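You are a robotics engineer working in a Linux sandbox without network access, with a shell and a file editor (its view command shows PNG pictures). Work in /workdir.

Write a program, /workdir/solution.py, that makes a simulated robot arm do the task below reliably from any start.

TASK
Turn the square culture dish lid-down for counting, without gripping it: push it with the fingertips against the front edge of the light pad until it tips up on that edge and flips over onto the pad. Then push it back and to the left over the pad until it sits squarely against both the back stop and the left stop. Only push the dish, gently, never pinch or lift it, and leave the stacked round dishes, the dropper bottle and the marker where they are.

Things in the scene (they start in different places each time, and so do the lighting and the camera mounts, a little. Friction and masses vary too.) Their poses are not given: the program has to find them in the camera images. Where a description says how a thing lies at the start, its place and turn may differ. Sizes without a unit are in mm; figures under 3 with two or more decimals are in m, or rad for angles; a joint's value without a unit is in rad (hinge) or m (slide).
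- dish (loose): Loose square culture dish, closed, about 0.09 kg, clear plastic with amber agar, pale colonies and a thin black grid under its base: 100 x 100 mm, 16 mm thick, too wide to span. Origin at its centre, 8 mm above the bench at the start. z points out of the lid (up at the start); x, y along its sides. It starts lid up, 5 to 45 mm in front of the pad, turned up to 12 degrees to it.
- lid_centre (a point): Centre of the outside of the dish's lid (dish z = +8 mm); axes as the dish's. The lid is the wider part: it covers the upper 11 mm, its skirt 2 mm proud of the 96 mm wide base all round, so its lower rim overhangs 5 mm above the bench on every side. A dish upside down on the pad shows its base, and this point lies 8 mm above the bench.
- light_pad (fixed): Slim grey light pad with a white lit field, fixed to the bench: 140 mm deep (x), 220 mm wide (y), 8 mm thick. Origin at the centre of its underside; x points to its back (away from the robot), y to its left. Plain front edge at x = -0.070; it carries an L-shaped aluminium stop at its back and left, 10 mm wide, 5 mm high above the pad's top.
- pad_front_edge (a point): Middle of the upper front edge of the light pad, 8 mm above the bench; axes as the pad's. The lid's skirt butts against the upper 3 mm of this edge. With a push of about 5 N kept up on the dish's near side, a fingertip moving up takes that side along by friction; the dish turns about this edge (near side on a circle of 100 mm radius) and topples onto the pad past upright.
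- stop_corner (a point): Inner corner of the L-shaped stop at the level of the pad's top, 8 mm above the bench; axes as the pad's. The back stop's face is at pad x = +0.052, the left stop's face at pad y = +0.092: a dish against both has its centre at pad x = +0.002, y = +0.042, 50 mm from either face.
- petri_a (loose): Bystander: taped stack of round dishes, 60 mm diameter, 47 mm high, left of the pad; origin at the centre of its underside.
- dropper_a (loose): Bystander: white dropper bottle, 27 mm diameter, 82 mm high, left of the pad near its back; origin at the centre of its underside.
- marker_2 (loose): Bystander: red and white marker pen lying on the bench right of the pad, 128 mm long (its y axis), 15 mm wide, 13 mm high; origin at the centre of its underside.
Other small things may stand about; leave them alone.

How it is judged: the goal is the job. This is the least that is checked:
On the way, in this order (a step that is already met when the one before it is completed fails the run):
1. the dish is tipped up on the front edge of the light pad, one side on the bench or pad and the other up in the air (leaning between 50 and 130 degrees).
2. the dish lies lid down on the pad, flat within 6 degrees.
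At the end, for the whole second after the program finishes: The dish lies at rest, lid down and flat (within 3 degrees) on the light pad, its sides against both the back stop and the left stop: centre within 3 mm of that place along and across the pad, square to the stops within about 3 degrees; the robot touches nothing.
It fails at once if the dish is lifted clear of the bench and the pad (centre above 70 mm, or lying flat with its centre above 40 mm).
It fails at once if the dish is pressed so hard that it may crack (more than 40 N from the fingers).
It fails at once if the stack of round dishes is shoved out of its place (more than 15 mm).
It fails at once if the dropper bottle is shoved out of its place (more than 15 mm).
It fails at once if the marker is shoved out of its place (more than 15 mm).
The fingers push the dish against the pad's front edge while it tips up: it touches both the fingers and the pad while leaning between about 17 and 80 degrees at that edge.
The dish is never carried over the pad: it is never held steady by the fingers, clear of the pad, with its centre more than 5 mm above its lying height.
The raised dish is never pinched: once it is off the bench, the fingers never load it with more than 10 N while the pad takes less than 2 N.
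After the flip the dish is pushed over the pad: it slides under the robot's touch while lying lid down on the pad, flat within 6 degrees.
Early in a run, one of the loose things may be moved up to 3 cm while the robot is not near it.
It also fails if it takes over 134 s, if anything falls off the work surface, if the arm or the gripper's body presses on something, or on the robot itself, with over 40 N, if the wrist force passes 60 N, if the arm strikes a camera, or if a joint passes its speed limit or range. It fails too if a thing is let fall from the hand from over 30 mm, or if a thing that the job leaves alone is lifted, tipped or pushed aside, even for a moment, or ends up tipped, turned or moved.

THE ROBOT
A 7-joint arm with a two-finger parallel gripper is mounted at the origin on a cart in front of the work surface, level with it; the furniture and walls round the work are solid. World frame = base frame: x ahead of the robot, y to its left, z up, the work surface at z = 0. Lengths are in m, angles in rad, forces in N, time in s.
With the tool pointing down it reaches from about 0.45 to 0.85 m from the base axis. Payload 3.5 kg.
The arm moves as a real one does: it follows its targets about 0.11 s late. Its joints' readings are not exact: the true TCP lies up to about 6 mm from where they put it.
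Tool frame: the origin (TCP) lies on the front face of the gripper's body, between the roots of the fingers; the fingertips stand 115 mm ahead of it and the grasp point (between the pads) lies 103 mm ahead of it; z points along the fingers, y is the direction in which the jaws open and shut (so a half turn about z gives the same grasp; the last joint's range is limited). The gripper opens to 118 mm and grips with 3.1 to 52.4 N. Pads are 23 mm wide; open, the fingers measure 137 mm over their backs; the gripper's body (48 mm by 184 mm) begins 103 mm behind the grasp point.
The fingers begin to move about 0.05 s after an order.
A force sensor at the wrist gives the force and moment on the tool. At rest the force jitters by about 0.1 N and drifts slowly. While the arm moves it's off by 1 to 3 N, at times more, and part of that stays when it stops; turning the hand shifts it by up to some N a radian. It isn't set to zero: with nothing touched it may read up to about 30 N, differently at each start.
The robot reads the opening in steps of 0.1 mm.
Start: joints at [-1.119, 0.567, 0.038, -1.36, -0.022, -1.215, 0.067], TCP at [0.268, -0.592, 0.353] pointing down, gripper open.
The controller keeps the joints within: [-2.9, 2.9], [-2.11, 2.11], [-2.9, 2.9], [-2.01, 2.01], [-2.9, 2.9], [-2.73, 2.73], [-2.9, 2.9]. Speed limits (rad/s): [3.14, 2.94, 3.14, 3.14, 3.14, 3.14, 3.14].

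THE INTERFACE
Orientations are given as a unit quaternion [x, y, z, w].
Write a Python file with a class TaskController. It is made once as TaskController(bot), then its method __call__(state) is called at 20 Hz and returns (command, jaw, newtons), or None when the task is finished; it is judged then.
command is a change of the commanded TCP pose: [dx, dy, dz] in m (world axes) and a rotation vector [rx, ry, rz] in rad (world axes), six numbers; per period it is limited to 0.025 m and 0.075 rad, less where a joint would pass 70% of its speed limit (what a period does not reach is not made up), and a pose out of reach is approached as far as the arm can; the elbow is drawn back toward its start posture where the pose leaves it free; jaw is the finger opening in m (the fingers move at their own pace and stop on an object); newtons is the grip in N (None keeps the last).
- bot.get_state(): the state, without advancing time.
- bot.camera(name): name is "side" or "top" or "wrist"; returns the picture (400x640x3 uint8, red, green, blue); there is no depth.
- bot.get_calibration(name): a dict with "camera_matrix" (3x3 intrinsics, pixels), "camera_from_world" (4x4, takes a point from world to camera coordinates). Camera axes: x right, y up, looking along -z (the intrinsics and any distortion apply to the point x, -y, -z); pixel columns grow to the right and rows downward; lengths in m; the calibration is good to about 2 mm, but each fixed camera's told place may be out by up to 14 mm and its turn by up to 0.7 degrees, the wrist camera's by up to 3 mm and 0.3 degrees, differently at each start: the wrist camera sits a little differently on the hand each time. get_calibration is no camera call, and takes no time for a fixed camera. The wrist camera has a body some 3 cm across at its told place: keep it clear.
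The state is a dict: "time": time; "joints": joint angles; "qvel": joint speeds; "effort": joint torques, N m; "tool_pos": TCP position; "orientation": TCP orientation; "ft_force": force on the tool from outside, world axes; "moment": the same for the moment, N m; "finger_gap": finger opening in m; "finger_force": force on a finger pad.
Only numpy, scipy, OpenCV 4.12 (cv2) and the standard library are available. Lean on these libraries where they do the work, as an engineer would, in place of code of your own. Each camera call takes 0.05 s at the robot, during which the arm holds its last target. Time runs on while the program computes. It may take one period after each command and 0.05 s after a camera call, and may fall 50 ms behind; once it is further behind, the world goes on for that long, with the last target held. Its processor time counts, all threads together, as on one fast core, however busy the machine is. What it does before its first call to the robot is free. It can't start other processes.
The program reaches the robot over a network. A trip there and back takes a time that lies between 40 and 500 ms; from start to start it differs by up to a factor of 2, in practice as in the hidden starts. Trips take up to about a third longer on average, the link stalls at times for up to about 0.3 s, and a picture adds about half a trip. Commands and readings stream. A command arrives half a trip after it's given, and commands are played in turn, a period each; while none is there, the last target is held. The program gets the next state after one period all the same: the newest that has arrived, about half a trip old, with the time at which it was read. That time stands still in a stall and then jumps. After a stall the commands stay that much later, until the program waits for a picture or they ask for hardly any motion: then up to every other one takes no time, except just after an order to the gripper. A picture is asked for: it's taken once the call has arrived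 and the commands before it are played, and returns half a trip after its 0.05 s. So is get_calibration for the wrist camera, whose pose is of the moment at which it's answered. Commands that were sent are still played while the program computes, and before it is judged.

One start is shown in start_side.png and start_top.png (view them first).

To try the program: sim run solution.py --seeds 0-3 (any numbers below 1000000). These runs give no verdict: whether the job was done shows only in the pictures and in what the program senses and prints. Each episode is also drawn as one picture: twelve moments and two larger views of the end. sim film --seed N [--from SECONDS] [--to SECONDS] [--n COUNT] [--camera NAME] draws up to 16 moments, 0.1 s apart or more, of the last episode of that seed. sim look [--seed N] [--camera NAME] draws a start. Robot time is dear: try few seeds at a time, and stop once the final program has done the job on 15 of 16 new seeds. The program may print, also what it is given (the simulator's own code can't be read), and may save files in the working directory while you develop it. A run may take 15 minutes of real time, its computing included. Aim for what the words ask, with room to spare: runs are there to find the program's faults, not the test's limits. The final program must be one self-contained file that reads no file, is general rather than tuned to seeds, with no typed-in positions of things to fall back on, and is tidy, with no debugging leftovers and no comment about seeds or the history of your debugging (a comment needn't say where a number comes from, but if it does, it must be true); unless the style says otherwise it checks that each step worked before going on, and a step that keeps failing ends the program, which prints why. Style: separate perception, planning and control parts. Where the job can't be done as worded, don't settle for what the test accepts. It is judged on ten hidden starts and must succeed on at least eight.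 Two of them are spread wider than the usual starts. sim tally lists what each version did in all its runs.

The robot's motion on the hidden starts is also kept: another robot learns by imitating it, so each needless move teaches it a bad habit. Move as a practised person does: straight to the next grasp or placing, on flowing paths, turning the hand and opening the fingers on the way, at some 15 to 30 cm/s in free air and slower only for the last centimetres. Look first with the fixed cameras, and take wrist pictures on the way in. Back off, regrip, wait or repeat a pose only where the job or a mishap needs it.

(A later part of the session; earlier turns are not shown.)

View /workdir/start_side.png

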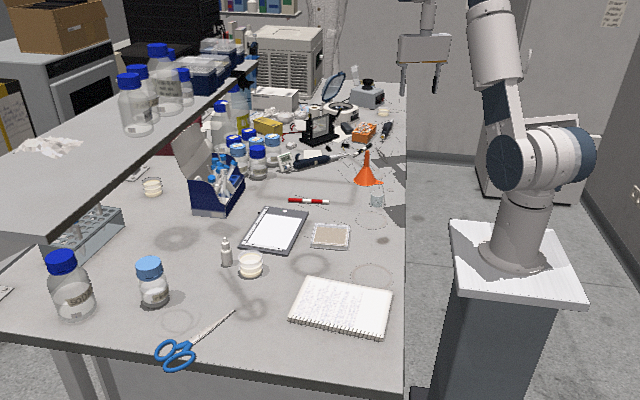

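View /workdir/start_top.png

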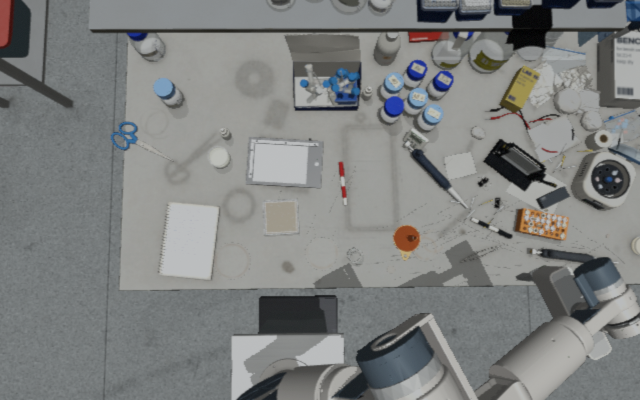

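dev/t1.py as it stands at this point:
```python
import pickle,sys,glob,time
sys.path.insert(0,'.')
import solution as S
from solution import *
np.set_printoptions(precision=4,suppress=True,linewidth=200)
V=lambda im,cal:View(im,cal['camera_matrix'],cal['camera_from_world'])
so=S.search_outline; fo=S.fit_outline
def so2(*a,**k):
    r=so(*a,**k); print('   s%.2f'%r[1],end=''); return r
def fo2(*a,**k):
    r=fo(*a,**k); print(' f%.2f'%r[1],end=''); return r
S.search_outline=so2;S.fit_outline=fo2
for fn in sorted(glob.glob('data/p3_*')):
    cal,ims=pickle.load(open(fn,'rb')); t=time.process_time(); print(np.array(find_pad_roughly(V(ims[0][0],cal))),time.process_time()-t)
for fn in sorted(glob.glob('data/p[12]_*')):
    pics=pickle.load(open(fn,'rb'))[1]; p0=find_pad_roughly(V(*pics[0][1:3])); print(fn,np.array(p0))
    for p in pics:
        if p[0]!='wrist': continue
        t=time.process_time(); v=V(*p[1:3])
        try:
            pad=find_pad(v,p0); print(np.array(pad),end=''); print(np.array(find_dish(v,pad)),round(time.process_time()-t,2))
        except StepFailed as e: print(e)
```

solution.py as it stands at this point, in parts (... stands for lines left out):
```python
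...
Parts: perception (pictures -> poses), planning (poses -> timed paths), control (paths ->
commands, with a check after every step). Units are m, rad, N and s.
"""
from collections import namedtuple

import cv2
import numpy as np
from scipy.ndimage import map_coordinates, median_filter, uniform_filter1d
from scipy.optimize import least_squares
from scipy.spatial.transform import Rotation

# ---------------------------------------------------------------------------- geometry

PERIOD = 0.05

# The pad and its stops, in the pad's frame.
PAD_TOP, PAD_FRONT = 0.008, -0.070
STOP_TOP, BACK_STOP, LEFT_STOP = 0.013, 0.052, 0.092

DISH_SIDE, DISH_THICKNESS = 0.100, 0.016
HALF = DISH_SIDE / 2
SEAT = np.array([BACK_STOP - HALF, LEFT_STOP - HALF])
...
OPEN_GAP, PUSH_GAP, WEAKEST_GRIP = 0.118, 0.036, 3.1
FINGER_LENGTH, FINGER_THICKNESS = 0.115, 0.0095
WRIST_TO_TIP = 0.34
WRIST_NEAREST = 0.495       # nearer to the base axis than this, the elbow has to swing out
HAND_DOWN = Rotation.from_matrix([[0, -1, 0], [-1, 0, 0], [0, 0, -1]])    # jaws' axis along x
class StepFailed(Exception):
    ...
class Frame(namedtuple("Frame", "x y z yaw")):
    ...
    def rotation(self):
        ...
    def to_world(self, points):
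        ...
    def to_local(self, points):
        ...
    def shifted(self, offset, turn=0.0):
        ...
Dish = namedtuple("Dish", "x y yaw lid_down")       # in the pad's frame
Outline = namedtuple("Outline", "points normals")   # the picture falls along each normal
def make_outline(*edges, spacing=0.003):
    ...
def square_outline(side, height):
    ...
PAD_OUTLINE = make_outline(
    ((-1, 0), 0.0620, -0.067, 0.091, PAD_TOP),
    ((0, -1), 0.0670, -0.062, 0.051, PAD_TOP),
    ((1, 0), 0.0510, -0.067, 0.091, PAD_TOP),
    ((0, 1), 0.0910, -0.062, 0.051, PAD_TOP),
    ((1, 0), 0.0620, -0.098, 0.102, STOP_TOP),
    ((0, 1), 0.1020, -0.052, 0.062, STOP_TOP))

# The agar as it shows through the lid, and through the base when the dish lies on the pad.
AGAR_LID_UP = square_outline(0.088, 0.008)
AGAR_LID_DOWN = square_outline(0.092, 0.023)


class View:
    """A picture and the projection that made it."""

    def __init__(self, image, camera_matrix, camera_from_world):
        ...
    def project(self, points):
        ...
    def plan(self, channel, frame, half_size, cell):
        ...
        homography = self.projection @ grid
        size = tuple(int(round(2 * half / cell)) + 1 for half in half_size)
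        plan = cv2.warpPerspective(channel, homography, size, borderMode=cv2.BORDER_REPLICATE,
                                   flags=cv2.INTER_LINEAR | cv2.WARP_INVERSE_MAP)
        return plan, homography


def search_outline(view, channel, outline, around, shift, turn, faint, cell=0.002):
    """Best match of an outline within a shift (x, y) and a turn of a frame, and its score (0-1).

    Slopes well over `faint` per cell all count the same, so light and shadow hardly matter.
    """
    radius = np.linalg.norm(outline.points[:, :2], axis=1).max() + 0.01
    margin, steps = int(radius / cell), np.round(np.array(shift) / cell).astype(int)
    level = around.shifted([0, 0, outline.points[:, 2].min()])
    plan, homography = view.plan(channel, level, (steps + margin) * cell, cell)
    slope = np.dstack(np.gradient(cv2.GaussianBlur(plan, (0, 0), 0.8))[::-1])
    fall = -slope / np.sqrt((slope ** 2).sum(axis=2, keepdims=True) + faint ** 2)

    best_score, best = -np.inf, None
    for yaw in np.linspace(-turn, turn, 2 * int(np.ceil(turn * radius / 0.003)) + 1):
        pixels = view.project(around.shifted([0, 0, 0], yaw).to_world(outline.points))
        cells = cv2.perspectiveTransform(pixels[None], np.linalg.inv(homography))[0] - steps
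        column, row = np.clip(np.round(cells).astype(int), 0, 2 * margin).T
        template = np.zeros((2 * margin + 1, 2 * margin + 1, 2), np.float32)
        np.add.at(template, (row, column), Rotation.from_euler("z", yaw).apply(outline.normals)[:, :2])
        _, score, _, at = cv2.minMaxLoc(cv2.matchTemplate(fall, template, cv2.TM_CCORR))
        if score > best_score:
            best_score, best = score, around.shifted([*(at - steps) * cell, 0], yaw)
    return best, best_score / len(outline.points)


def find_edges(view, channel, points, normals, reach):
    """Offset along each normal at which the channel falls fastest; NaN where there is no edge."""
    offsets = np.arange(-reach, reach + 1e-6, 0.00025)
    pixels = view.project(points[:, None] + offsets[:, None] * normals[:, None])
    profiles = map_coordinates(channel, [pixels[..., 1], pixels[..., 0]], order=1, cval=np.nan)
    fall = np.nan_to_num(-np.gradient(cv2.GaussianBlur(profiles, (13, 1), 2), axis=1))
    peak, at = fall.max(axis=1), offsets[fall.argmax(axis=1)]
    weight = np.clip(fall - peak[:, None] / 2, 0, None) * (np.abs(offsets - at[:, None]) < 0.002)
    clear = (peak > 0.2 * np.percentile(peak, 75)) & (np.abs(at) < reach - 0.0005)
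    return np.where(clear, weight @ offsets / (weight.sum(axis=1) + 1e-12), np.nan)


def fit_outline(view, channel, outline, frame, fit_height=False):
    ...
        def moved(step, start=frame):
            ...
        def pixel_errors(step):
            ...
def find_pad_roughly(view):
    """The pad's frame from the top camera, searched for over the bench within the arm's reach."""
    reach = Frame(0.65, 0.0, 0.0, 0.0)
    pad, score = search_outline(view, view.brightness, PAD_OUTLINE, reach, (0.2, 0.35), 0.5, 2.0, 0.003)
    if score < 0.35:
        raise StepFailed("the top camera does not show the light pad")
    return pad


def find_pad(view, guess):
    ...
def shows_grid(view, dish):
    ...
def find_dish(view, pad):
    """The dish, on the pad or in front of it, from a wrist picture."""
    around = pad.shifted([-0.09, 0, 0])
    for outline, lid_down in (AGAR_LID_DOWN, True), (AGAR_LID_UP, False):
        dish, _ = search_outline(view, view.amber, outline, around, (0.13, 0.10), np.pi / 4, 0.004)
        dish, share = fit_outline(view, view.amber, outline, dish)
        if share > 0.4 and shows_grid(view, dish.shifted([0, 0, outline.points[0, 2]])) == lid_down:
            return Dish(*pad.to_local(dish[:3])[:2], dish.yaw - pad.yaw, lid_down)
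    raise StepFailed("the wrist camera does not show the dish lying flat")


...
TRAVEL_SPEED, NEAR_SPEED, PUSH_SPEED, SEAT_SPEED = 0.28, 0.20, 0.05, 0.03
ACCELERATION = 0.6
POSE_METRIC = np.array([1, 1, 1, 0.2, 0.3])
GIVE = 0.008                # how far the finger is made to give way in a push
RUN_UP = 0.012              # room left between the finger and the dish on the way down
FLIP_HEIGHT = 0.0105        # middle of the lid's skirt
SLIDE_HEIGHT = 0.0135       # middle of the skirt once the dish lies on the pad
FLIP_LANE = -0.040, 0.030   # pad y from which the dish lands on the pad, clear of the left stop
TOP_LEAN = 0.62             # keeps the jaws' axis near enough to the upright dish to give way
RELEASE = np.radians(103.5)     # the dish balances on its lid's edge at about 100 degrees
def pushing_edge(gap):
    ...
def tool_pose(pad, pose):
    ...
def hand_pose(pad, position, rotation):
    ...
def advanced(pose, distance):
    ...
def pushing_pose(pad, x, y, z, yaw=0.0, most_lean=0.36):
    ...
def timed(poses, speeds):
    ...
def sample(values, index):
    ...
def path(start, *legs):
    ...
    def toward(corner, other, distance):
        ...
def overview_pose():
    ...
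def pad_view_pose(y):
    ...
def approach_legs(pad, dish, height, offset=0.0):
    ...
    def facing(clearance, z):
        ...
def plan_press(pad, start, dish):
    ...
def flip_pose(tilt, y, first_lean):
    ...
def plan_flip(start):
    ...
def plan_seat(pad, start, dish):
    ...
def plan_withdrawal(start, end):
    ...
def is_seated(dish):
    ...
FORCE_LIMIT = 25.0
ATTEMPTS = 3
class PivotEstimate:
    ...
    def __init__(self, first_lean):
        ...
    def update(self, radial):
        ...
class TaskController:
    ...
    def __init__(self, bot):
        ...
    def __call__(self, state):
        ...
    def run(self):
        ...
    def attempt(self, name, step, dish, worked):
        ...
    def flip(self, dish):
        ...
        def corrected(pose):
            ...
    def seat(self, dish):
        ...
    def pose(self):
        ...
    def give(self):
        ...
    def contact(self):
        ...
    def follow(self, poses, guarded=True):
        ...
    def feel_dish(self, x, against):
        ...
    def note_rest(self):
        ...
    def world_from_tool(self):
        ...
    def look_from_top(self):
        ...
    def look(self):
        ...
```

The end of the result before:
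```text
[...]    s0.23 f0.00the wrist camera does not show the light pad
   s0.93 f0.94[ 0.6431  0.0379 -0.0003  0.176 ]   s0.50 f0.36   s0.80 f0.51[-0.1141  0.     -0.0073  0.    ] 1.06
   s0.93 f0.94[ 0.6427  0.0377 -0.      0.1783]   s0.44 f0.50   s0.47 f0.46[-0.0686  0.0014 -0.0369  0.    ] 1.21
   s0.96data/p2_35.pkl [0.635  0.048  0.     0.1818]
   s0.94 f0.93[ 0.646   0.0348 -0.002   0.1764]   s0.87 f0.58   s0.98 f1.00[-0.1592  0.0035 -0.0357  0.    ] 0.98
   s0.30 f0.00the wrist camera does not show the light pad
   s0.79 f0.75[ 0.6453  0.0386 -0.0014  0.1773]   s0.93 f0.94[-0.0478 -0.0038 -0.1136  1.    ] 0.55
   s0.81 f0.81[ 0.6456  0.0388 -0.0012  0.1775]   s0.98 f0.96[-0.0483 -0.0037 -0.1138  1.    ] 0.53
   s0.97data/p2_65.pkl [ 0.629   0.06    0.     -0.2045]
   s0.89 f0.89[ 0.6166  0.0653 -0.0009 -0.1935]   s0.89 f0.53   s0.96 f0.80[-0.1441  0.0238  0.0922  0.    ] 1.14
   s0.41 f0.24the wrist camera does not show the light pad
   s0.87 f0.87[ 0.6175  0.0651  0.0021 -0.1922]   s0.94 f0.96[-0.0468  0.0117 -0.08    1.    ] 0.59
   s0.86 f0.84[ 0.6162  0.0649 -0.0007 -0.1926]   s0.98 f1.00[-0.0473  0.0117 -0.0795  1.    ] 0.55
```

```bash
cd /workdir; cat > dev/t2.py <<'E'
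import pickle,sys,glob,time,cProfile,pstats
sys.path.insert(0,'.')
from solution import *
cv2.setNumThreads(1)
V=lambda im,cal:View(im,cal['camera_matrix'],cal['camera_from_world'])
pics=pickle.load(open('data/p2_35.pkl','rb'))[1]
def T(n,f):
    t=time.process_time(); w=time.time(); r=f(); print(n,round(time.process_time()-t,3),round(time.time()-w,3)); return r
def go():
    v=T('view',lambda:V(*pics[0][1:3])); p0=T('top',lambda:find_pad_roughly(v)); v=V(*pics[1][1:3]); pad=T('pad',lambda:find_pad(v,p0)); d=T('dish',lambda:find_dish(v,pad))
    p=T('press',lambda:plan_press(pad,overview_pose(),d)); f=T('flip',lambda:plan_flip(p[-1])); s=T('seat',lambda:plan_seat(pad,pad_view_pose(0),Dish(-.03,0,.1,True))); print(len(p),len(f),len(s))
go();go()
cProfile.run('go()','/tmp/prof'); pstats.Stats('/tmp/prof').sort_stats('tottime').print_stats(10)
E
python3 dev/t2.py
```

```text
view 0.017 0.017
top 0.759 0.76
pad 0.063 0.063
dish 0.974 0.974
press 0.012 0.012
flip 0.013 0.014
seat 0.002 0.002
59 69 69
view 0.029 0.033
top 0.721 0.721
pad 0.051 0.051
dish 0.744 0.744
press 0.005 0.005
flip 0.006 0.006
seat 0.001 0.001
59 69 69
view 0.012 0.012
top 0.592 0.592
pad 0.061 0.061
dish 0.799 0.799
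press 0.01 0.01
flip 0.016 0.016
seat 0.002 0.002
59 69 69
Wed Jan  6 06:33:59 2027    /tmp/prof

         46832 function calls (46786 primitive calls) in 1.504 seconds

   Ordered by: internal time
   List reduced from 351 to 10 due to restriction <10>

   ncalls  tottime  percall  cumtime  percall filename:lineno(function)
      130    1.328    0.010    1.328    0.010 {matchTemplate}
      770    0.013    0.000    0.013    0.000 {method 'reduce' of 'numpy.ufunc' objects}
      667    0.013    0.000    0.018    0.000 /workdir/solution.py:45(rotation)
      654    0.012    0.000    0.030    0.000 /workdir/solution.py:49(to_world)
        4    0.012    0.003    1.390    0.348 /workdir/solution.py:121(search_outline)
        2    0.006    0.003    0.006    0.003 {split}
      352    0.006    0.000    0.006    0.000 /workdir/solution.py:106(project)
       12    0.005    0.000    0.005    0.000 {GaussianBlur}
      130    0.005    0.000    0.005    0.000 {method 'at' of 'numpy.ufunc' objects}
```

```bash
cd /workdir; python3 - <<'E'
s=open('solution.py').read()
a=s.index('def search_outline'); b=s.index('def find_edges')
s=s[:a]+'''def search_outline(view, channel, outline, around, shift, turn, faint, cell=0.003):
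    """Best match of an outline within a shift (x, y) and a turn of a frame, and its score (0-1).

    Slopes well over `faint` per cell all count the same, so light and shadow hardly matter.
    Directions are complex numbers, which makes the match at each turn one correlation.
    """
    radius = np.linalg.norm(outline.points[:, :2], axis=1).max() + 0.01
    margin, steps = int(radius / cell), np.round(np.array(shift) / cell).astype(int)
    level = around.shifted([0, 0, outline.points[:, 2].min()])
    plan, homography = view.plan(cv2.GaussianBlur(channel, (0, 0), 1), level, (steps + margin) * cell, cell)
    slope_y, slope_x = np.gradient(cv2.GaussianBlur(plan, (0, 0), 0.6))
    fall = -(slope_x + 1j * slope_y) / np.sqrt(slope_x ** 2 + slope_y ** 2 + faint ** 2)
    shape = [fft.next_fast_len(n) for n in plan.shape]
    spectrum = fft.fft2(fall.astype(np.complex64), shape)
    normals = outline.normals @ [1, 1j, 0]

    best_score, best = -np.inf, None
    for yaw in np.linspace(-turn, turn, 2 * int(np.ceil(turn * radius / (1.5 * cell))) + 1):
        pixels = view.project(around.shifted([0, 0, 0], yaw).to_world(outline.points))
        cells = cv2.perspectiveTransform(pixels[None], np.linalg.inv(homography))[0] - steps
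        column, row = np.clip(np.round(cells).astype(int), 0, 2 * margin).T
        template = np.zeros(shape, np.complex64)
        np.add.at(template, (row, column), normals * np.exp(1j * yaw))
        scores = fft.ifft2(spectrum * fft.fft2(template).conj()).real[:2 * steps[1] + 1, :2 * steps[0] + 1]
        if scores.max() > best_score:
            at = np.unravel_index(scores.argmax(), scores.shape)[::-1]
            best_score, best = scores.max(), around.shifted([*(at - steps) * cell, 0], yaw)
    return best, best_score / len(outline.points)


'''+s[b:]
s=s.replace("from scipy.ndimage","from scipy import fft\nfrom scipy.ndimage")
s=s.replace("(0.2, 0.35), 0.5, 2.0, 0.003)","(0.16, 0.33), 0.45, 1.5, 0.004)")
s=s.replace("score < 0.35","score < 0.5")
s=s.replace("""        dish, _ = search_outline(view, view.amber, outline, around, (0.13, 0.10), np.pi / 4, 0.004)
        dish, share = fit_outline(view, view.amber, outline, dish)
        if share > 0.4 and shows_grid(view, dish.shifted([0, 0, outline.points[0, 2]])) == lid_down:
            return""","""        dish, score = search_outline(view, view.amber, outline, around, (0.13, 0.10), np.pi / 4, 0.004)
        if score < 0.55 or shows_grid(view, dish.shifted([0, 0, outline.points[0, 2]])) != lid_down:
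            continue
        dish, share = fit_outline(view, view.amber, outline, dish)
        if share > 0.4:
            return""")
s=s.replace("PERIOD = 0.05\n","PERIOD = 0.05\n",1).replace("# ---------------------------------------------------------------------------- geometry","cv2.setNumThreads(1)\n\n# ---------------------------------------------------------------------------- geometry")
open('solution.py','w').write(s)
E
python3 dev/t2.py | head -16; python3 dev/t1.py
cat > dev/tail.py <<'E'

import pickle as _pk
_Base=TaskController
class _Bot:
    def __init__(s,bot,pics): s.b=bot; s.pics=pics
    def get_state(s): return s.b.get_state()
    def get_calibration(s,n): return s.b.get_calibration(n)
    def camera(s,n):
        im=s.b.camera(n); s.pics.append((n,im,s.b.get_state())); return im
_fd=find_dish
def find_dish(view,pad):
    d=_fd(view,pad); print('pad',np.round(np.array(pad)*1e3,1),'dish %.1f %.1f %.1f'%(d.x*1e3,d.y*1e3,np.degrees(d.yaw)),d.lid_down); return d
_PE=PivotEstimate
class PivotEstimate(_PE):
    last=None
    def __init__(s,*a): super().__init__(*a); PivotEstimate.last=s
class TaskController(_Base):
    def __init__(s,bot):
        s.pics=[]; s.log=[]; s.topcal=bot.get_calibration('top'); super().__init__(_Bot(bot,s.pics))
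    def __call__(s,st):
        c=super().__call__(st)
        names=[]; g=s.job
        while g is not None and getattr(g,'gi_frame',None) is not None: names.append(g.gi_frame.f_code.co_name); g=g.gi_yieldfrom
        s.log.append(dict(st,cp=s.position.copy(),cq=s.rotation.as_quat(),tag='/'.join(names[1:]),pad=tuple(s.pad)))
        if c is None:
            key='%d'%(abs(s.topcal['camera_from_world'][2,3])*1e5)
            print('key',key,'pivot',None if PivotEstimate.last is None else np.round(PivotEstimate.last.offset*1e3,2))
            _pk.dump(dict(log=s.log,pics=s.pics,top=s.topcal,K=s.wrist_matrix,mount=s.wrist_from_tool),open(f'/workdir/data/r_{key}.pkl','wb'))
        return c
E
cat > dev/run.sh <<'E'
cd /workdir; cat solution.py dev/tail.py > dev/logged.py; sim run dev/logged.py --seeds $1
E
cat > dev/show.py <<'E'
import pickle,sys
sys.path.insert(0,'.')
from solution import *
np.set_printoptions(precision=1,suppress=True,linewidth=200)
d=pickle.load(open(f'data/r_{sys.argv[1]}.pkl','rb')); log=d['log']; step=int(sys.argv[2]); t0,t1=map(float,sys.argv[3:5]) if len(sys.argv)>3 else (0,999)
f0=log[0]['ft_force']
for i,l in enumerate(log):
    if 'look' in l['tag']: f0=l['ft_force']
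    if i%step or not t0<=l['time']<=t1: continue
    pad=Frame(*l['pad']); r=Rotation.from_quat(l['orientation']); e=pad.to_local(l['tool_pos']+r.apply(pushing_edge(l['finger_gap']))); c=e-[-.07,0,.008]
    cp=hand_pose(pad,l['cp'],Rotation.from_quat(l['cq']))
    print(l['tag'].replace('attempt/','')[:16].ljust(16),'%.2f'%l['time'],'cmd',cp[:3]*1e3,'L%.2f'%cp[4],e*1e3,'R %.1f th %.0f give %.1f'%(np.hypot(c[0],c[2])*1e3,np.degrees(np.arctan2(c[2],-c[0])),(PUSH_GAP-l['finger_gap'])*500),pad.rotation.inv().apply(l['ft_force']-f0),'q3,4 %.2f %.2f'%tuple(l['joints'][2:4]))
ims=[p[1] for p in d['pics']]; ims+=[ims[0]*0]*(len(ims)%2)
cv2.imwrite('a.png',np.vstack([np.hstack(ims[i:i+2]) for i in range(0,len(ims),2)])[...,::-1])
E
```

```text
view 0.026 0.026
top 0.02 0.02
pad 0.025 0.028
dish 0.036 0.036
press 0.004 0.004
flip 0.004 0.004
seat 0.001 0.001
59 69 69
view 0.01 0.01
top 0.016 0.016
pad 0.013 0.013
dish 0.052 0.052
press 0.009 0.009
flip 0.01 0.01
seat 0.001 0.001
59 69 69
   s0.93[ 0.65  -0.024  0.    -0.18 ] 0.035201154999999984
   s0.97[ 0.614 -0.028  0.    -0.18 ] 0.026482039000000013
   s0.93[ 0.59  -0.084  0.    -0.09 ] 0.02665814099999997
   s0.92[0.658 0.028 0.    0.135] 0.03567589500000001
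   s0.91[ 0.582 -0.024  0.    -0.09 ] 0.03250961299999999
   s0.92[ 0.602 -0.16   0.     0.135] 0.047339786999999856
   s0.97[ 0.618  0.048  0.    -0.135] 0.03628540400000002
   s0.91[ 0.566 -0.056  0.    -0.045] 0.033077213999999966
   s0.98data/p1_0.pkl [ 0.63  0.06  0.   -0.18]
   s0.00 f0.00the wrist camera does not show the light pad
   s0.98 f1.00[ 0.6145  0.0625 -0.0018 -0.1948]   s0.84   s0.97 f0.75[-0.1395  0.0212  0.0931  0.    ] 0.07
   s0.58 f0.44[ 0.618   0.0623  0.0001 -0.1937]   s0.65   s0.80 f0.65[-0.1395  0.0213  0.0915  0.    ] 0.07
   s0.26 f0.00the wrist camera does not show the light pad
   s0.08 f0.00the wrist camera does not show the light pad
   s0.89 f0.92[ 0.6149  0.0627  0.0003 -0.194 ]   s0.46   s0.57 f0.32the wrist camera does not show the dish lying flat
   s0.91 f0.91[ 0.6148  0.0624  0.0006 -0.1929]   s0.47   s0.49the wrist camera does not show the dish lying flat
   s0.97data/p1_1.pkl [0.638 0.048 0.    0.18 ]
   s0.01 f0.00the wrist camera does not show the light pad
   s0.58 f0.51[ 0.6425  0.038  -0.0027  0.1798]   s0.95   s0.97 f0.76[-0.1589  0.0014 -0.035   0.    ] 0.07
   s0.56 f0.33the wrist camera does not show the light pad
   s0.18 f0.00the wrist camera does not show the light pad
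   s0.27 f0.00the wrist camera does not show the light pad
   s0.95 f0.94[ 0.6431  0.0379 -0.0003  0.1761]   s0.56   s0.85 f0.59[-0.1086  0.0009  0.0159  0.    ] 0.1
   s0.93 f0.94[ 0.6427  0.0377 -0.      0.1783]   s0.42   s0.52the wrist camera does not show the dish lying flat
   s0.97data/p2_35.pkl [0.638 0.048 0.    0.18 ]
   s0.94 f0.93[ 0.646   0.0348 -0.002   0.1764]   s0.93   s0.98 f1.00[-0.1592  0.0035 -0.0355  0.    ] 0.08
   s0.30 f0.00the wrist camera does not show the light pad
   s0.83 f0.75[ 0.6453  0.0386 -0.0014  0.1773]   s0.94 f0.94[-0.0478 -0.0038 -0.1136  1.    ] 0.07
   s0.84 f0.81[ 0.6456  0.0388 -0.0012  0.1775]   s0.98 f0.96[-0.0483 -0.0037 -0.1138  1.    ] 0.09
   s0.98data/p2_65.pkl [ 0.63  0.06  0.   -0.18]
   s0.89 f0.89[ 0.6166  0.0653 -0.0009 -0.1935]   s0.89   s0.97 f0.77[-0.1435  0.0239  0.092   0.    ] 0.07
   s0.43 f0.24the wrist camera does not show the light pad
   s0.89 f0.87[ 0.6175  0.0651  0.0021 -0.1922]   s0.94 f0.96[-0.0468  0.0117 -0.08    1.    ] 0.05
   s0.85 f0.84[ 0.6162  0.0649 -0.0007 -0.1926]   s0.98 f1.00[-0.0473  0.0117 -0.0794  1.    ] 0.04
```

```bash
cd /workdir; cat > dev/t3.py <<'E'
import pickle,sys
sys.path.insert(0,'.')
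from solution import *
V=lambda im,cal:View(im,cal['camera_matrix'],cal['camera_from_world'])
rows=[]
for fn in ('p1_0','p2_35','p2_65'):
    pics=pickle.load(open(f'data/{fn}.pkl','rb'))[1]; p0=find_pad_roughly(V(*pics[0][1:3])); p=pics[2 if fn[1]=='1' else 1]; v=V(*p[1:3]); pad=find_pad(v,p0); d=find_dish(v,pad)
    f=pad.shifted([d.x,d.y,.006],d.yaw)
    a=v.plan(v.amber,f,(.06,.06),.00025)[0]; b=v.plan(v.brightness,f,(.06,.06),.00025)[0]
    im=np.vstack([cv2.normalize(x,None,0,255,cv2.NORM_MINMAX) for x in (a,b)]).astype(np.uint8); im=cv2.cvtColor(im,cv2.COLOR_GRAY2BGR)
    for o in (0,481):
        cv2.rectangle(im,(240-184,240-184+o),(240+184,240+184+o),(0,0,255),1)
    rows.append(im)
cv2.imwrite('a.png',np.hstack(rows))
E
python3 dev/t3.py
```

View /workdir/a.png

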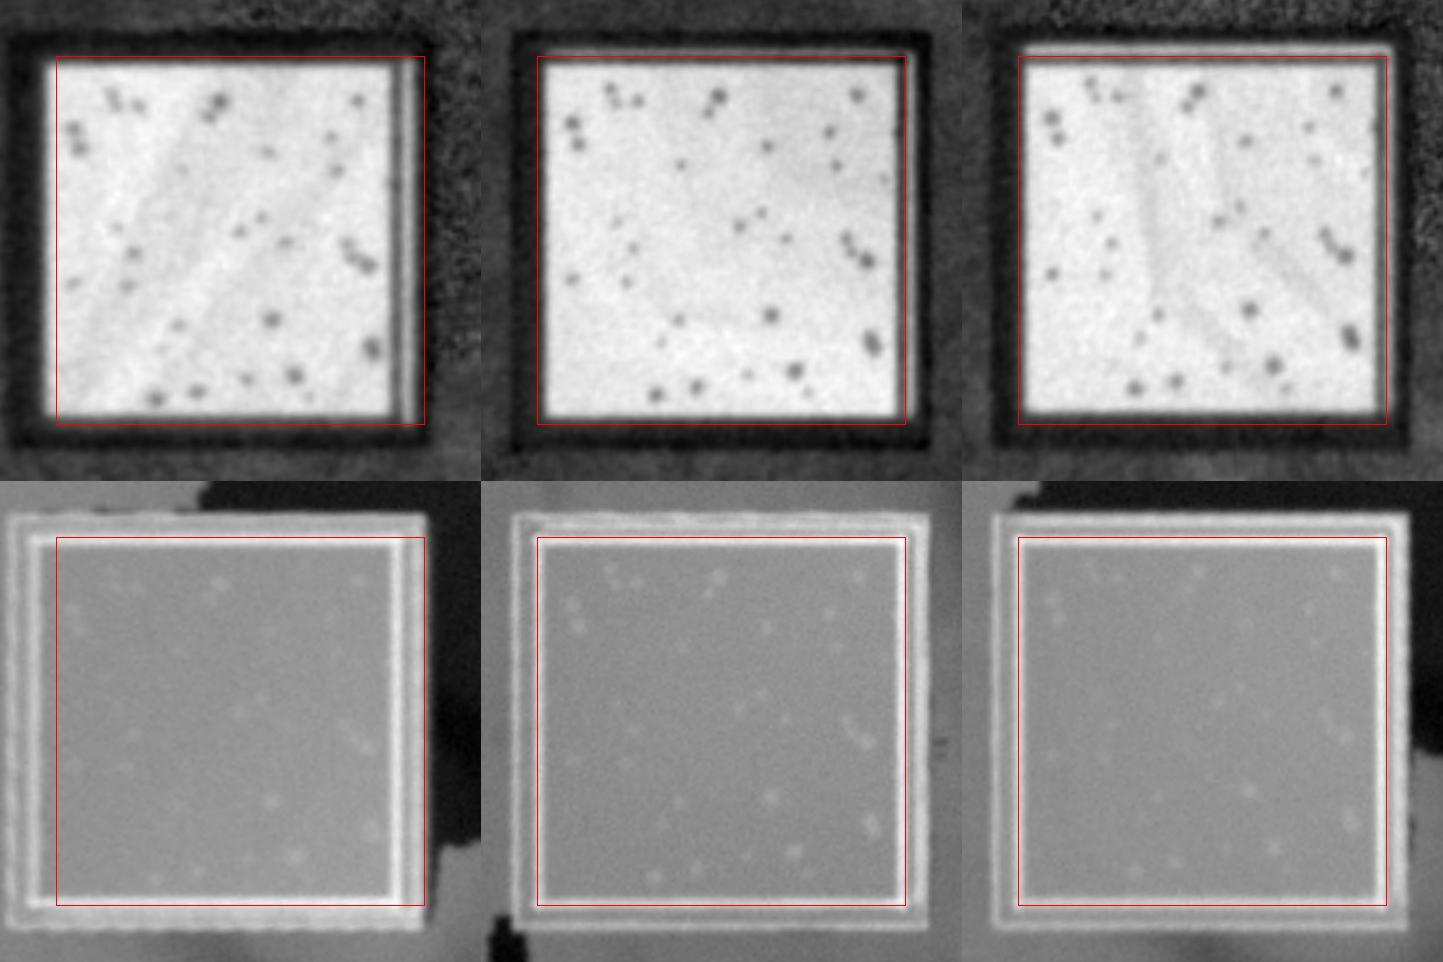

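```bash
cd /workdir; sed -i 's/square_outline(0.088, 0.008)/square_outline(0.0855, 0.016)/; s/^# The agar as it shows through the lid, and through the base when the dish lies on the pad./# The agar as it shows inside the white ring on the lid, and through the base of the flipped dish./' solution.py; python3 dev/t1.py | grep -v 'does not' | tail -16; time bash dev/run.sh 0-1
```

```text
   s0.97[ 0.618  0.048  0.    -0.135] 0.028478333999999883
   s0.91[ 0.566 -0.056  0.    -0.045] 0.02840479099999982
   s0.98data/p1_0.pkl [ 0.63  0.06  0.   -0.18]
   s0.98 f1.00[ 0.6145  0.0625 -0.0018 -0.1948]   s0.84   s0.97 f0.75[-0.1407  0.0213  0.0951  0.    ] 0.06
   s0.58 f0.44[ 0.618   0.0623  0.0001 -0.1937]   s0.65   s0.81 f0.65[-0.1371  0.0218  0.0914  0.    ] 0.05
   s0.97data/p1_1.pkl [0.638 0.048 0.    0.18 ]
   s0.58 f0.51[ 0.6425  0.038  -0.0027  0.1798]   s0.95   s0.97 f1.00[-0.1567  0.0021 -0.0355  0.    ] 0.07
   s0.95 f0.94[ 0.6431  0.0379 -0.0003  0.1761]   s0.56   s0.84 f0.57[-0.1029  0.0018  0.0129  0.    ] 0.08
   s0.97data/p2_35.pkl [0.638 0.048 0.    0.18 ]
   s0.94 f0.93[ 0.646   0.0348 -0.002   0.1764]   s0.93   s0.97 f1.00[-0.1573  0.0024 -0.0363  0.    ] 0.07
   s0.83 f0.75[ 0.6453  0.0386 -0.0014  0.1773]   s0.94 f0.94[-0.0478 -0.0038 -0.1136  1.    ] 0.06
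   s0.84 f0.81[ 0.6456  0.0388 -0.0012  0.1775]   s0.98 f0.96[-0.0483 -0.0037 -0.1138  1.    ] 0.06
   s0.98data/p2_65.pkl [ 0.63  0.06  0.   -0.18]
   s0.89 f0.89[ 0.6166  0.0653 -0.0009 -0.1935]   s0.89   s0.97 f0.75[-0.142   0.0204  0.0941  0.    ] 0.08
   s0.89 f0.87[ 0.6175  0.0651  0.0021 -0.1922]   s0.94 f0.96[-0.0468  0.0117 -0.08    1.    ] 0.08
   s0.85 f0.84[ 0.6162  0.0649 -0.0007 -0.1926]   s0.98 f1.00[-0.0473  0.0117 -0.0794  1.    ] 0.07
seed 0: ran (20.27 s, 0.32 s of it while the program computed)
  peaks (forces smoothed over 0.04 s; joint_speed as a share of its limit): {'wrist_N': 11.78, 'joint_speed': 0.28}
  printed:
    pad [ 617.    64.8   -0.7 -194.8] dish -142.0 20.1 5.3 False
    pad [ 6.162e+02  6.450e+01  3.000e-01 -1.929e+02] dish -13.9 26.1 -0.2 True
    pad [ 616.9   64.3   -0.  -194.3] dish 1.5 41.5 -0.0 True
    Done: the dish lies lid down at pad x = 1.5 mm, y = 41.5 mm, turned -0.0 degrees.
    key 130628 pivot [0.49 0.84]
seed 1: ran (19.62 s, 0.28 s of it while the program computed)
  peaks (forces smoothed over 0.04 s; joint_speed as a share of its limit): {'wrist_N': 12.04, 'joint_speed': 0.3}
  printed:
    pad [646.6  39.6  -2.  178.6] dish -157.4 2.2 -2.0 False
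    pad [645.4  39.3  -0.9 178. ] dish -14.2 -0.1 0.3 True
    pad [646.2  37.9  -1.5 178.3] dish 1.5 41.6 -0.0 True
    Done: the dish lies lid down at pad x = 1.5 mm, y = 41.6 mm, turned -0.0 degrees.
    key 130914 pivot [-2.58  1.95]
seed 0 drawn, picture: /workdir/pics/film_18_0.png
seed 1 drawn, picture: /workdir/pics/film_18_1.png
2 run

real	2m25.178s
user	0m0.040s
sys	0m0.013s
```

View /workdir/pics/film_18_0.png

```bash
cd /workdir; python3 dev/show.py 130914 3 4 30; sim tally
```

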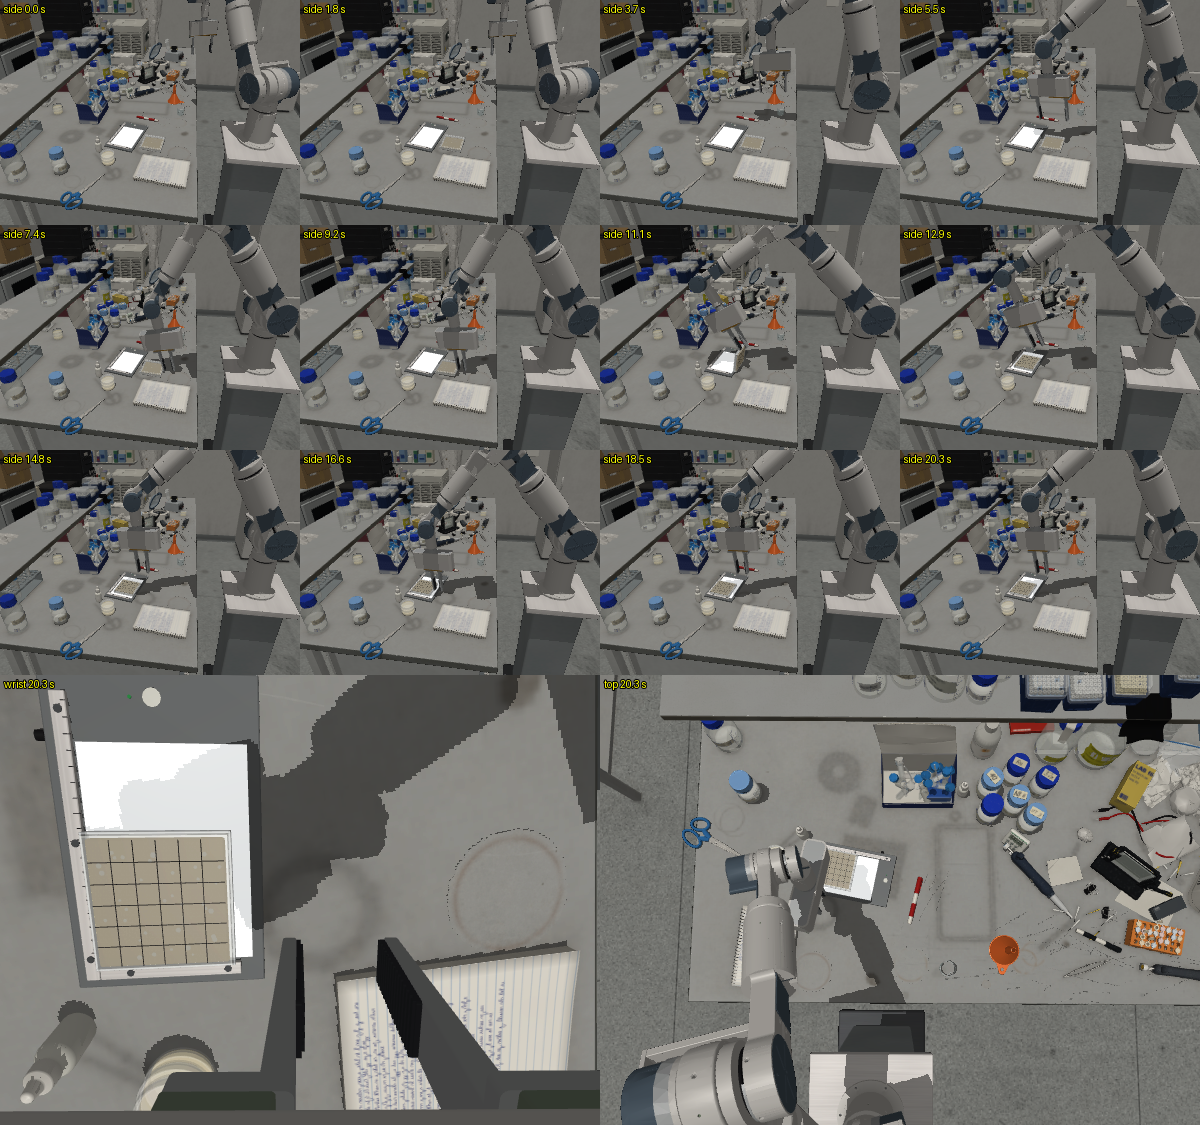

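```text
flip/follow      4.47 cmd [-137.8   20.2  131.9] L0.12 [-96.1  20.6 127.8] R 122.6 th 78 give -41.0 [-1.3 -0.6 -0.1] q3,4 0.01 -1.85
flip/follow      4.62 cmd [-144.9   18.9  124.7] L0.14 [-96.1  20.7 127.7] R 122.6 th 78 give -41.0 [-1.1 -0.5 -0. ] q3,4 0.01 -1.85
flip/follow      4.73 cmd [-160.5   16.   108.9] L0.17 [-96.2  19.8 127.8] R 122.6 th 78 give -41.0 [-1.3 -0.8  0.2] q3,4 0.01 -1.85
flip/follow      4.92 cmd [-179.8   12.5   89.5] L0.20 [-106.5   19.4  128.5] R 125.9 th 73 give -31.1 [-1.3 -0.5  0. ] q3,4 0.00 -1.85
flip/follow      5.08 cmd [-199.4    8.9   69.7] L0.24 [-127.7   18.   126.7] R 132.0 th 64 give -13.1 [-1.  -0.3  0.6] q3,4 -0.00 -1.86
flip/follow      5.22 cmd [-214.8    6.    50.7] L0.27 [-152.9   16.1  115.5] R 135.7 th 52 give -1.1 [-0.9 -0.1  0.1] q3,4 -0.01 -1.88
flip/follow      5.38 cmd [-221.6    4.5   32.5] L0.28 [-174.6   12.7   94.8] R 135.9 th 40 give -0.0 [-1.6 -0.9 -1.3] q3,4 -0.02 -1.91
flip/follow      5.53 cmd [-220.2    4.4   18.6] L0.28 [-194.3    8.7   74.8] R 141.1 th 28 give -0.0 [-0.6 -1.2  0.8] q3,4 -0.03 -1.94
flip/follow      5.67 cmd [-216.4    4.3   10.7] L0.27 [-211.3    5.4   55.5] R 149.1 th 19 give -0.0 [-0.9 -0.6 -0.3] q3,4 -0.05 -1.96
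flip/follow      5.83 cmd [-210.7    4.1   10.5] L0.25 [-220.7    3.5   37.1] R 153.5 th 11 give -0.0 [-1.7 -0.6 -0.3] q3,4 -0.08 -1.98
flip/follow      5.97 cmd [-205.3    3.7   10.5] L0.23 [-221.     3.4   21.9] R 151.7 th 5 give -0.0 [-2.1 -0.7 -0.4] q3,4 -0.09 -1.98
flip/follow      6.12 cmd [-199.4    3.2   10.5] L0.22 [-218.3    3.4   11.7] R 148.4 th 1 give -0.0 [-1.1 -0.4 -0.6] q3,4 -0.09 -1.99
flip/follow      6.28 cmd [-193.9    2.7   10.5] L0.20 [-213.1    3.2    9.7] R 143.1 th 1 give -0.0 [-1.3 -0.6  0.4] q3,4 -0.09 -1.99
flip/follow      6.40 cmd [-188.3    2.1   10.5] L0.18 [-209.3    2.9    9.1] R 139.3 th 0 give -0.0 [-1.5 -0.2  0.9] q3,4 -0.09 -1.99
flip/follow      6.58 cmd [-182.8    1.6   10.5] L0.17 [-203.1    2.2    9. ] R 133.1 th 0 give -0.0 [-1.9 -0.2  0.2] q3,4 -0.09 -1.99
flip/follow      6.72 cmd [-177.3    1.1   10.5] L0.15 [-197.     1.5   10. ] R 127.0 th 1 give -0.0 [-1.8 -1.2  0.4] q3,4 -0.09 -1.99
flip/follow      6.86 cmd [-171.3    0.5   10.5] L0.13 [-192.     1.    10.4] R 122.0 th 1 give -0.0 [-1.3 -0.1 -0.3] q3,4 -0.09 -1.99
flip/follow      7.02 cmd [-166.5    0.4   10. ] L0.13 [-185.9    0.8   10.3] R 116.0 th 1 give -0.0 [-1.6 -0.7  0.4] q3,4 -0.09 -1.99
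flip/follow      7.15 cmd [-162.6    0.4    9.5] L0.13 [-180.9    0.3   10.2] R 111.0 th 1 give -0.0 [-1.7  0.1  0.6] q3,4 -0.09 -1.99
flip/feel_dish   7.33 cmd [-162.1    0.4    9.5] L0.13 [-174.2   -0.5   10.2] R 104.2 th 1 give -0.0 [-3.3 -1.8  1.1] q3,4 -0.08 -1.99
flip/feel_dish   7.47 cmd [-162.1    0.4    9.5] L0.13 [-174.1   -0.5   10.6] R 104.1 th 1 give 1.3 [-7.7 -0.7  0.7] q3,4 -0.08 -1.98
flip/follow      7.62 cmd [-161.9    0.4   12.4] L0.13 [-173.7   -0.5   12.9] R 103.8 th 3 give 8.3 [-7.7  0.  -0.1] q3,4 -0.08 -1.97
flip/follow      7.76 cmd [-161.3    0.4   20. ] L0.13 [-173.7   -0.4   13. ] R 103.8 th 3 give 10.7 [-7.4 -0.3  0.3] q3,4 -0.08 -1.97
flip/follow      7.92 cmd [-159.4    0.4   30.1] L0.13 [-173.7   -0.5   13. ] R 103.8 th 3 give 10.8 [-7.6  0.1  0.3] q3,4 -0.08 -1.97
flip/follow      8.07 cmd [-155.8    0.4   41.9] L0.15 [-173.7   -0.4   13.2] R 103.9 th 3 give 10.6 [-7.8 -0.5  0.4] q3,4 -0.08 -1.97
flip/follow      8.22 cmd [-151.     0.4   52.5] L0.17 [-173.3    0.    17. ] R 103.7 th 5 give 9.4 [-7.8 -2.2  0. ] q3,4 -0.08 -1.96
flip/follow      8.36 cmd [-145.5    0.4   61.7] L0.21 [-171.8    0.5   25.3] R 103.2 th 10 give 9.4 [-7.9 -2.2  0.4] q3,4 -0.08 -1.96
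flip/follow      8.48 cmd [-140.1    0.4   70.2] L0.24 [-169.7    0.5   34.9] R 103.2 th 15 give 9.6 [-7.2 -0.4  0.4] q3,4 -0.08 -1.94
flip/follow      8.67 cmd [-134.5    0.4   77.7] L0.28 [-164.7   -0.2   49.1] R 103.3 th 23 give 10.1 [-7.7  1.6  1.7] q3,4 -0.08 -1.90
flip/follow      8.82 cmd [-128.5    0.4   83.9] L0.32 [-158.    -1.4   61.9] R 103.2 th 31 give 9.8 [-6.8  0.1  3. ] q3,4 -0.08 -1.85
flip/follow      8.96 cmd [-121.6    0.4   89.2] L0.37 [-151.4   -0.9   71.3] R 103.1 th 38 give 9.3 [-7.1 -1.1  3.7] q3,4 -0.07 -1.80
flip/follow      9.12 cmd [-113.4    0.4   94. ] L0.41 [-144.    -0.6   79.9] R 103.1 th 44 give 7.9 [-6.6 -2.5  4.9] q3,4 -0.07 -1.75
flip/follow      9.28 cmd [-105.1    0.4   97.9] L0.45 [-136.3   -0.5   86.9] R 103.0 th 50 give 6.7 [-5.9 -2.1  5.4] q3,4 -0.06 -1.69
flip/follow      9.43 cmd [-97.3   0.4 100.7] L0.49 [-128.7   -0.5   92.6] R 103.0 th 55 give 5.9 [-5.6 -2.   5.8] q3,4 -0.05 -1.63
flip/follow      9.56 cmd [-90.1   0.4 102.7] L0.52 [-121.2   -0.5   97.2] R 102.9 th 60 give 5.6 [-4.5 -1.9  6.8] q3,4 -0.03 -1.57
flip/follow      9.72 cmd [-83.3   0.4 104.1] L0.54 [-111.9   -0.5  101.8] R 102.8 th 66 give 5.4 [-4.1 -2.6  7.4] q3,4 -0.02 -1.50
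flip/follow      9.87 cmd [-77.2   0.4 104.9] L0.56 [-103.5   -0.5  105.1] R 102.7 th 71 give 5.2 [-3.1 -2.5  8.1] q3,4 -0.01 -1.44
flip/follow      10.01 cmd [-71.6   0.4 105.3] L0.58 [-95.9  -0.4 107.3] R 102.6 th 75 give 4.8 [-2.8 -2.2  8.5] q3,4 0.01 -1.38
flip/follow      10.17 cmd [-66.    0.4 105.5] L0.59 [-87.8  -0.5 108.9] R 102.5 th 80 give 4.2 [-2.4 -2.  10. ] q3,4 0.02 -1.33
flip/follow      10.32 cmd [-60.1   0.4 105.6] L0.60 [-80.3  -0.5 109.9] R 102.4 th 84 give 3.6 [-1.1 -2.9 10.3] q3,4 0.03 -1.29
flip/follow      10.47 cmd [-54.5   0.4 107.2] L0.61 [-73.7  -0.5 110.3] R 102.3 th 88 give 2.8 [-0.7 -2.7 10.5] q3,4 0.04 -1.25
flip/follow      10.60 cmd [-48.1   0.4 108.3] L0.62 [-69.1  -0.5 110.6] R 102.6 th 91 give 2.8 [-0.4 -2.4 10.2] q3,4 0.05 -1.22
flip/follow      10.78 cmd [-41.5   0.4 108.6] L0.62 [-61.5  -0.4 110.5] R 102.9 th 95 give 2.1 [-0.5 -1.6 11.1] q3,4 0.06 -1.18
flip/follow      10.88 cmd [-38.7   0.4 108.4] L0.62 [-55.7  -0.4 110.2] R 103.2 th 98 give 0.4 [ 0.  -2.4  8.1] q3,4 0.06 -1.15
flip/follow      11.07 cmd [-39.6   0.4 108.8] L0.61 [-48.    0.5 109.8] R 104.2 th 102 give -0.0 [-1.1 -0.5  0.2] q3,4 0.07 -1.11
flip/follow      11.21 cmd [-43.2   0.4 110.4] L0.56 [-43.1   0.1 109.1] R 104.6 th 105 give -0.0 [-0.6 -0.7 -0.1] q3,4 0.08 -1.09
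flip/follow      11.38 cmd [-49.6   0.4 113.4] L0.47 [-38.9  -0.2 108. ] R 104.7 th 107 give -0.0 [ 0.  -0.6 -0.3] q3,4 0.09 -1.07
flip/follow      11.53 cmd [-56.6   0.4 116.6] L0.37 [-38.8  -0.4 107.4] R 104.2 th 107 give -0.0 [-0.3 -1.2 -0.5] q3,4 0.09 -1.07
flip/follow      11.65 cmd [-63.6   0.4 119.8] L0.28 [-40.4   0.3 106. ] R 102.4 th 107 give -0.0 [-0.4 -0.5 -0.8] q3,4 0.09 -1.11
flip/follow      11.82 cmd [-70.1   0.4 122.8] L0.19 [-46.4  -1.9 109.8] R 104.5 th 103 give -0.0 [-0.1 -0.3 -0.1] q3,4 0.07 -1.23
flip/follow      11.97 cmd [-74.    0.4 124.5] L0.13 [-53.1  -3.3 114.6] R 107.9 th 99 give -0.0 [-0.7 -2.2  0.4] q3,4 0.05 -1.35
flip/follow      12.12 cmd [-75.    0.4 125. ] L0.12 [-59.6  -3.  118. ] R 110.5 th 95 give -0.0 [-0.5 -0.2 -0.7] q3,4 0.03 -1.46
look             12.27 cmd [-75.    0.4 125. ] L0.12 [-66.4  -2.8 121.5] R 113.5 th 92 give -0.0 [0. 0. 0.] q3,4 0.01 -1.56
seat/follow      13.07 cmd [-73.9  -0.9 122. ] L0.12 [-73.8  -0.6 123.7] R 115.7 th 88 give -0.0 [-0.2  0.3  0.3] q3,4 -0.02 -1.68
seat/follow      13.22 cmd [-74.8  -1.6 110.9] L0.12 [-73.9  -0.6 123.8] R 115.8 th 88 give -0.0 [-0.2  0.   0.1] q3,4 -0.02 -1.68
seat/follow      13.38 cmd [-76.8  -3.   87.5] L0.11 [-73.9  -0.6 123.8] R 115.8 th 88 give -0.0 [-0.2  0.2  0.2] q3,4 -0.02 -1.68
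seat/follow      13.51 cmd [-78.8  -4.6  59.5] L0.10 [-73.8  -0.4 123.5] R 115.6 th 88 give -0.0 [-0.3  0.2  0.5] q3,4 -0.02 -1.68
seat/follow      13.66 cmd [-78.8  -5.4  38.5] L0.10 [-73.   -0.4 119.4] R 111.4 th 88 give -0.0 [ 0.4 -0.2  1.2] q3,4 -0.02 -1.69
seat/follow      13.82 cmd [-77.3  -5.4  23.3] L0.10 [-75.1  -1.3  96.5] R 88.7 th 87 give -0.0 [ 0.7 -0.6 -0.9] q3,4 -0.02 -1.72
seat/follow      13.97 cmd [-73.3  -5.4  13.9] L0.10 [-77.3  -1.5  70.1] R 62.6 th 83 give -0.0 [-0.5  0.6 -0.1] q3,4 -0.02 -1.75
seat/follow      14.12 cmd [-65.6  -5.4  13.5] L0.10 [-78.2  -1.5  46.6] R 39.4 th 78 give -0.0 [-0.  -0.2 -0.2] q3,4 -0.02 -1.77
seat/follow      14.28 cmd [-58.1  -5.3  13.5] L0.10 [-77.1  -3.1  28.3] R 21.5 th 71 give -0.0 [-0.4 -0.1  0.8] q3,4 -0.02 -1.77
seat/follow      14.42 cmd [-50.5  -5.2  13.5] L0.10 [-77.7  -4.7  16. ] R 11.1 th 46 give -0.0 [-0.4  0.1 -0.6] q3,4 -0.02 -1.77
seat/follow      14.53 cmd [-44.8  -5.1  13.2] L0.10 [-73.1  -6.   12.6] R 5.6 th 56 give -0.0 [-1.   0.6 -0.5] q3,4 -0.02 -1.76
seat/follow      14.72 cmd [-42.   -3.4  12.9] L0.10 [-60.7  -7.3  14.2] R 11.2 th 146 give -0.0 [-0.8 -0.1  0.2] q3,4 -0.02 -1.73
seat/follow      14.87 cmd [-42.    3.7  12.9] L0.10 [-53.1  -5.7  14.1] R 18.0 th 160 give -0.0 [-0.8 -0.3  1. ] q3,4 -0.02 -1.71
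seat/follow      15.00 cmd [-42.    9.7  12.9] L0.10 [-50.1  -5.5  13.8] R 20.8 th 164 give 0.8 [-6.1  0.   7.5] q3,4 -0.01 -1.69
seat/follow      15.17 cmd [-42.   15.7  12.9] L0.10 [-50.1  -5.4  13.9] R 20.7 th 164 give 5.1 [-5.8 -0.5  6.6] q3,4 -0.01 -1.68
seat/follow      15.32 cmd [-42.   21.7  12.9] L0.10 [-50.1  -3.2  13.9] R 20.7 th 164 give 5.7 [-5.9 -2.9  5. ] q3,4 -0.01 -1.68
seat/follow      15.45 cmd [-42.   27.7  12.9] L0.10 [-50.1   1.   13.9] R 20.7 th 163 give 6.3 [-6.4 -2.6  4.1] q3,4 -0.01 -1.68
seat/follow      15.62 cmd [-42.   33.7  12.9] L0.10 [-50.2   7.7  14. ] R 20.7 th 163 give 7.1 [-6.7 -2.   1.4] q3,4 -0.01 -1.68
seat/follow      15.78 cmd [-42.   39.6  12.9] L0.10 [-50.2  13.5  14. ] R 20.7 th 163 give 7.8 [-6.3 -1.5 -0.6] q3,4 -0.01 -1.68
seat/follow      15.90 cmd [-42.   42.9  12.9] L0.10 [-50.3  18.3  14.1] R 20.6 th 163 give 8.3 [-6.5 -1.8 -0.3] q3,4 -0.01 -1.68
seat/follow      16.07 cmd [-43.2  43.   13. ] L0.10 [-50.3  25.4  14.1] R 20.6 th 163 give 8.9 [-7.  -2.  -0.4] q3,4 -0.01 -1.68
seat/follow      16.23 cmd [-49.9  43.   13.7] L0.10 [-50.4  31.1  13.9] R 20.5 th 163 give 8.9 [-6.4 -2.2  4.9] q3,4 -0.01 -1.68
seat/follow      16.38 cmd [-57.6  43.   15. ] L0.10 [-50.4  35.2  13.8] R 20.4 th 164 give 8.9 [-6.2 -5.6  3.1] q3,4 -0.01 -1.68
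seat/follow      16.52 cmd [-59.9  43.   25. ] L0.10 [-50.5  36.   13.2] R 20.2 th 165 give 7.8 [-5.6 -3.2  6.1] q3,4 -0.01 -1.68
seat/follow      16.68 cmd [-61.1  43.   47. ] L0.10 [-50.8  37.3  11.8] R 19.6 th 169 give 1.8 [-5.5 -4.4  3.8] q3,4 -0.01 -1.69
seat/follow      16.82 cmd [-66.   43.   77.1] L0.11 [-54.1  41.2  12.7] R 16.6 th 164 give 0.1 [-0.2  0.4 -0.8] q3,4 -0.01 -1.72
seat/follow      16.96 cmd [-71.1  43.  104.3] L0.11 [-57.7  43.6  19.1] R 16.6 th 138 give -0.0 [-0.5 -0.1  0.6] q3,4 -0.01 -1.73
seat/follow      17.08 cmd [-74.2  43.  120.8] L0.12 [-60.3  43.4  32.4] R 26.2 th 112 give -0.0 [-0.4 -0.3 -1.2] q3,4 -0.02 -1.73
seat/follow      17.27 cmd [-75.   43.  124.9] L0.12 [-67.8  43.5  65.2] R 57.2 th 92 give -0.0 [-0.5 -1.  -0.9] q3,4 -0.02 -1.72
look             17.43 cmd [-75.  43. 125.] L0.12 [-72.5  43.7  96. ] R 88.0 th 88 give -0.0 [0. 0. 0.] q3,4 -0.02 -1.71
version 1, dev/probe0.py: 4 runs, on seeds 0-3; peak wrist force 0 N, highest fall 0 mm, largest shift of a thing to be left alone 0 mm
version 2, dev/probe1.py: 2 runs, on seeds 0-1; peak wrist force 59 N, highest fall 0 mm, largest shift of a thing to be left alone 0 mm
version 3, dev/probe2.py: 2 runs, on seeds 0-1; peak wrist force 24 N, highest fall 13 mm, largest shift of a thing to be left alone 0 mm
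version 4, dev/probe3.py: 8 runs, on seeds 4-11; peak wrist force 0 N, highest fall 0 mm, largest shift of a thing to be left alone 0 mm
version 5, dev/logged.py: 2 runs, on seeds 0-1; peak wrist force 12 N, highest fall 20 mm, largest shift of a thing to be left alone 0 mm
The program as it stands hasn't run.
```

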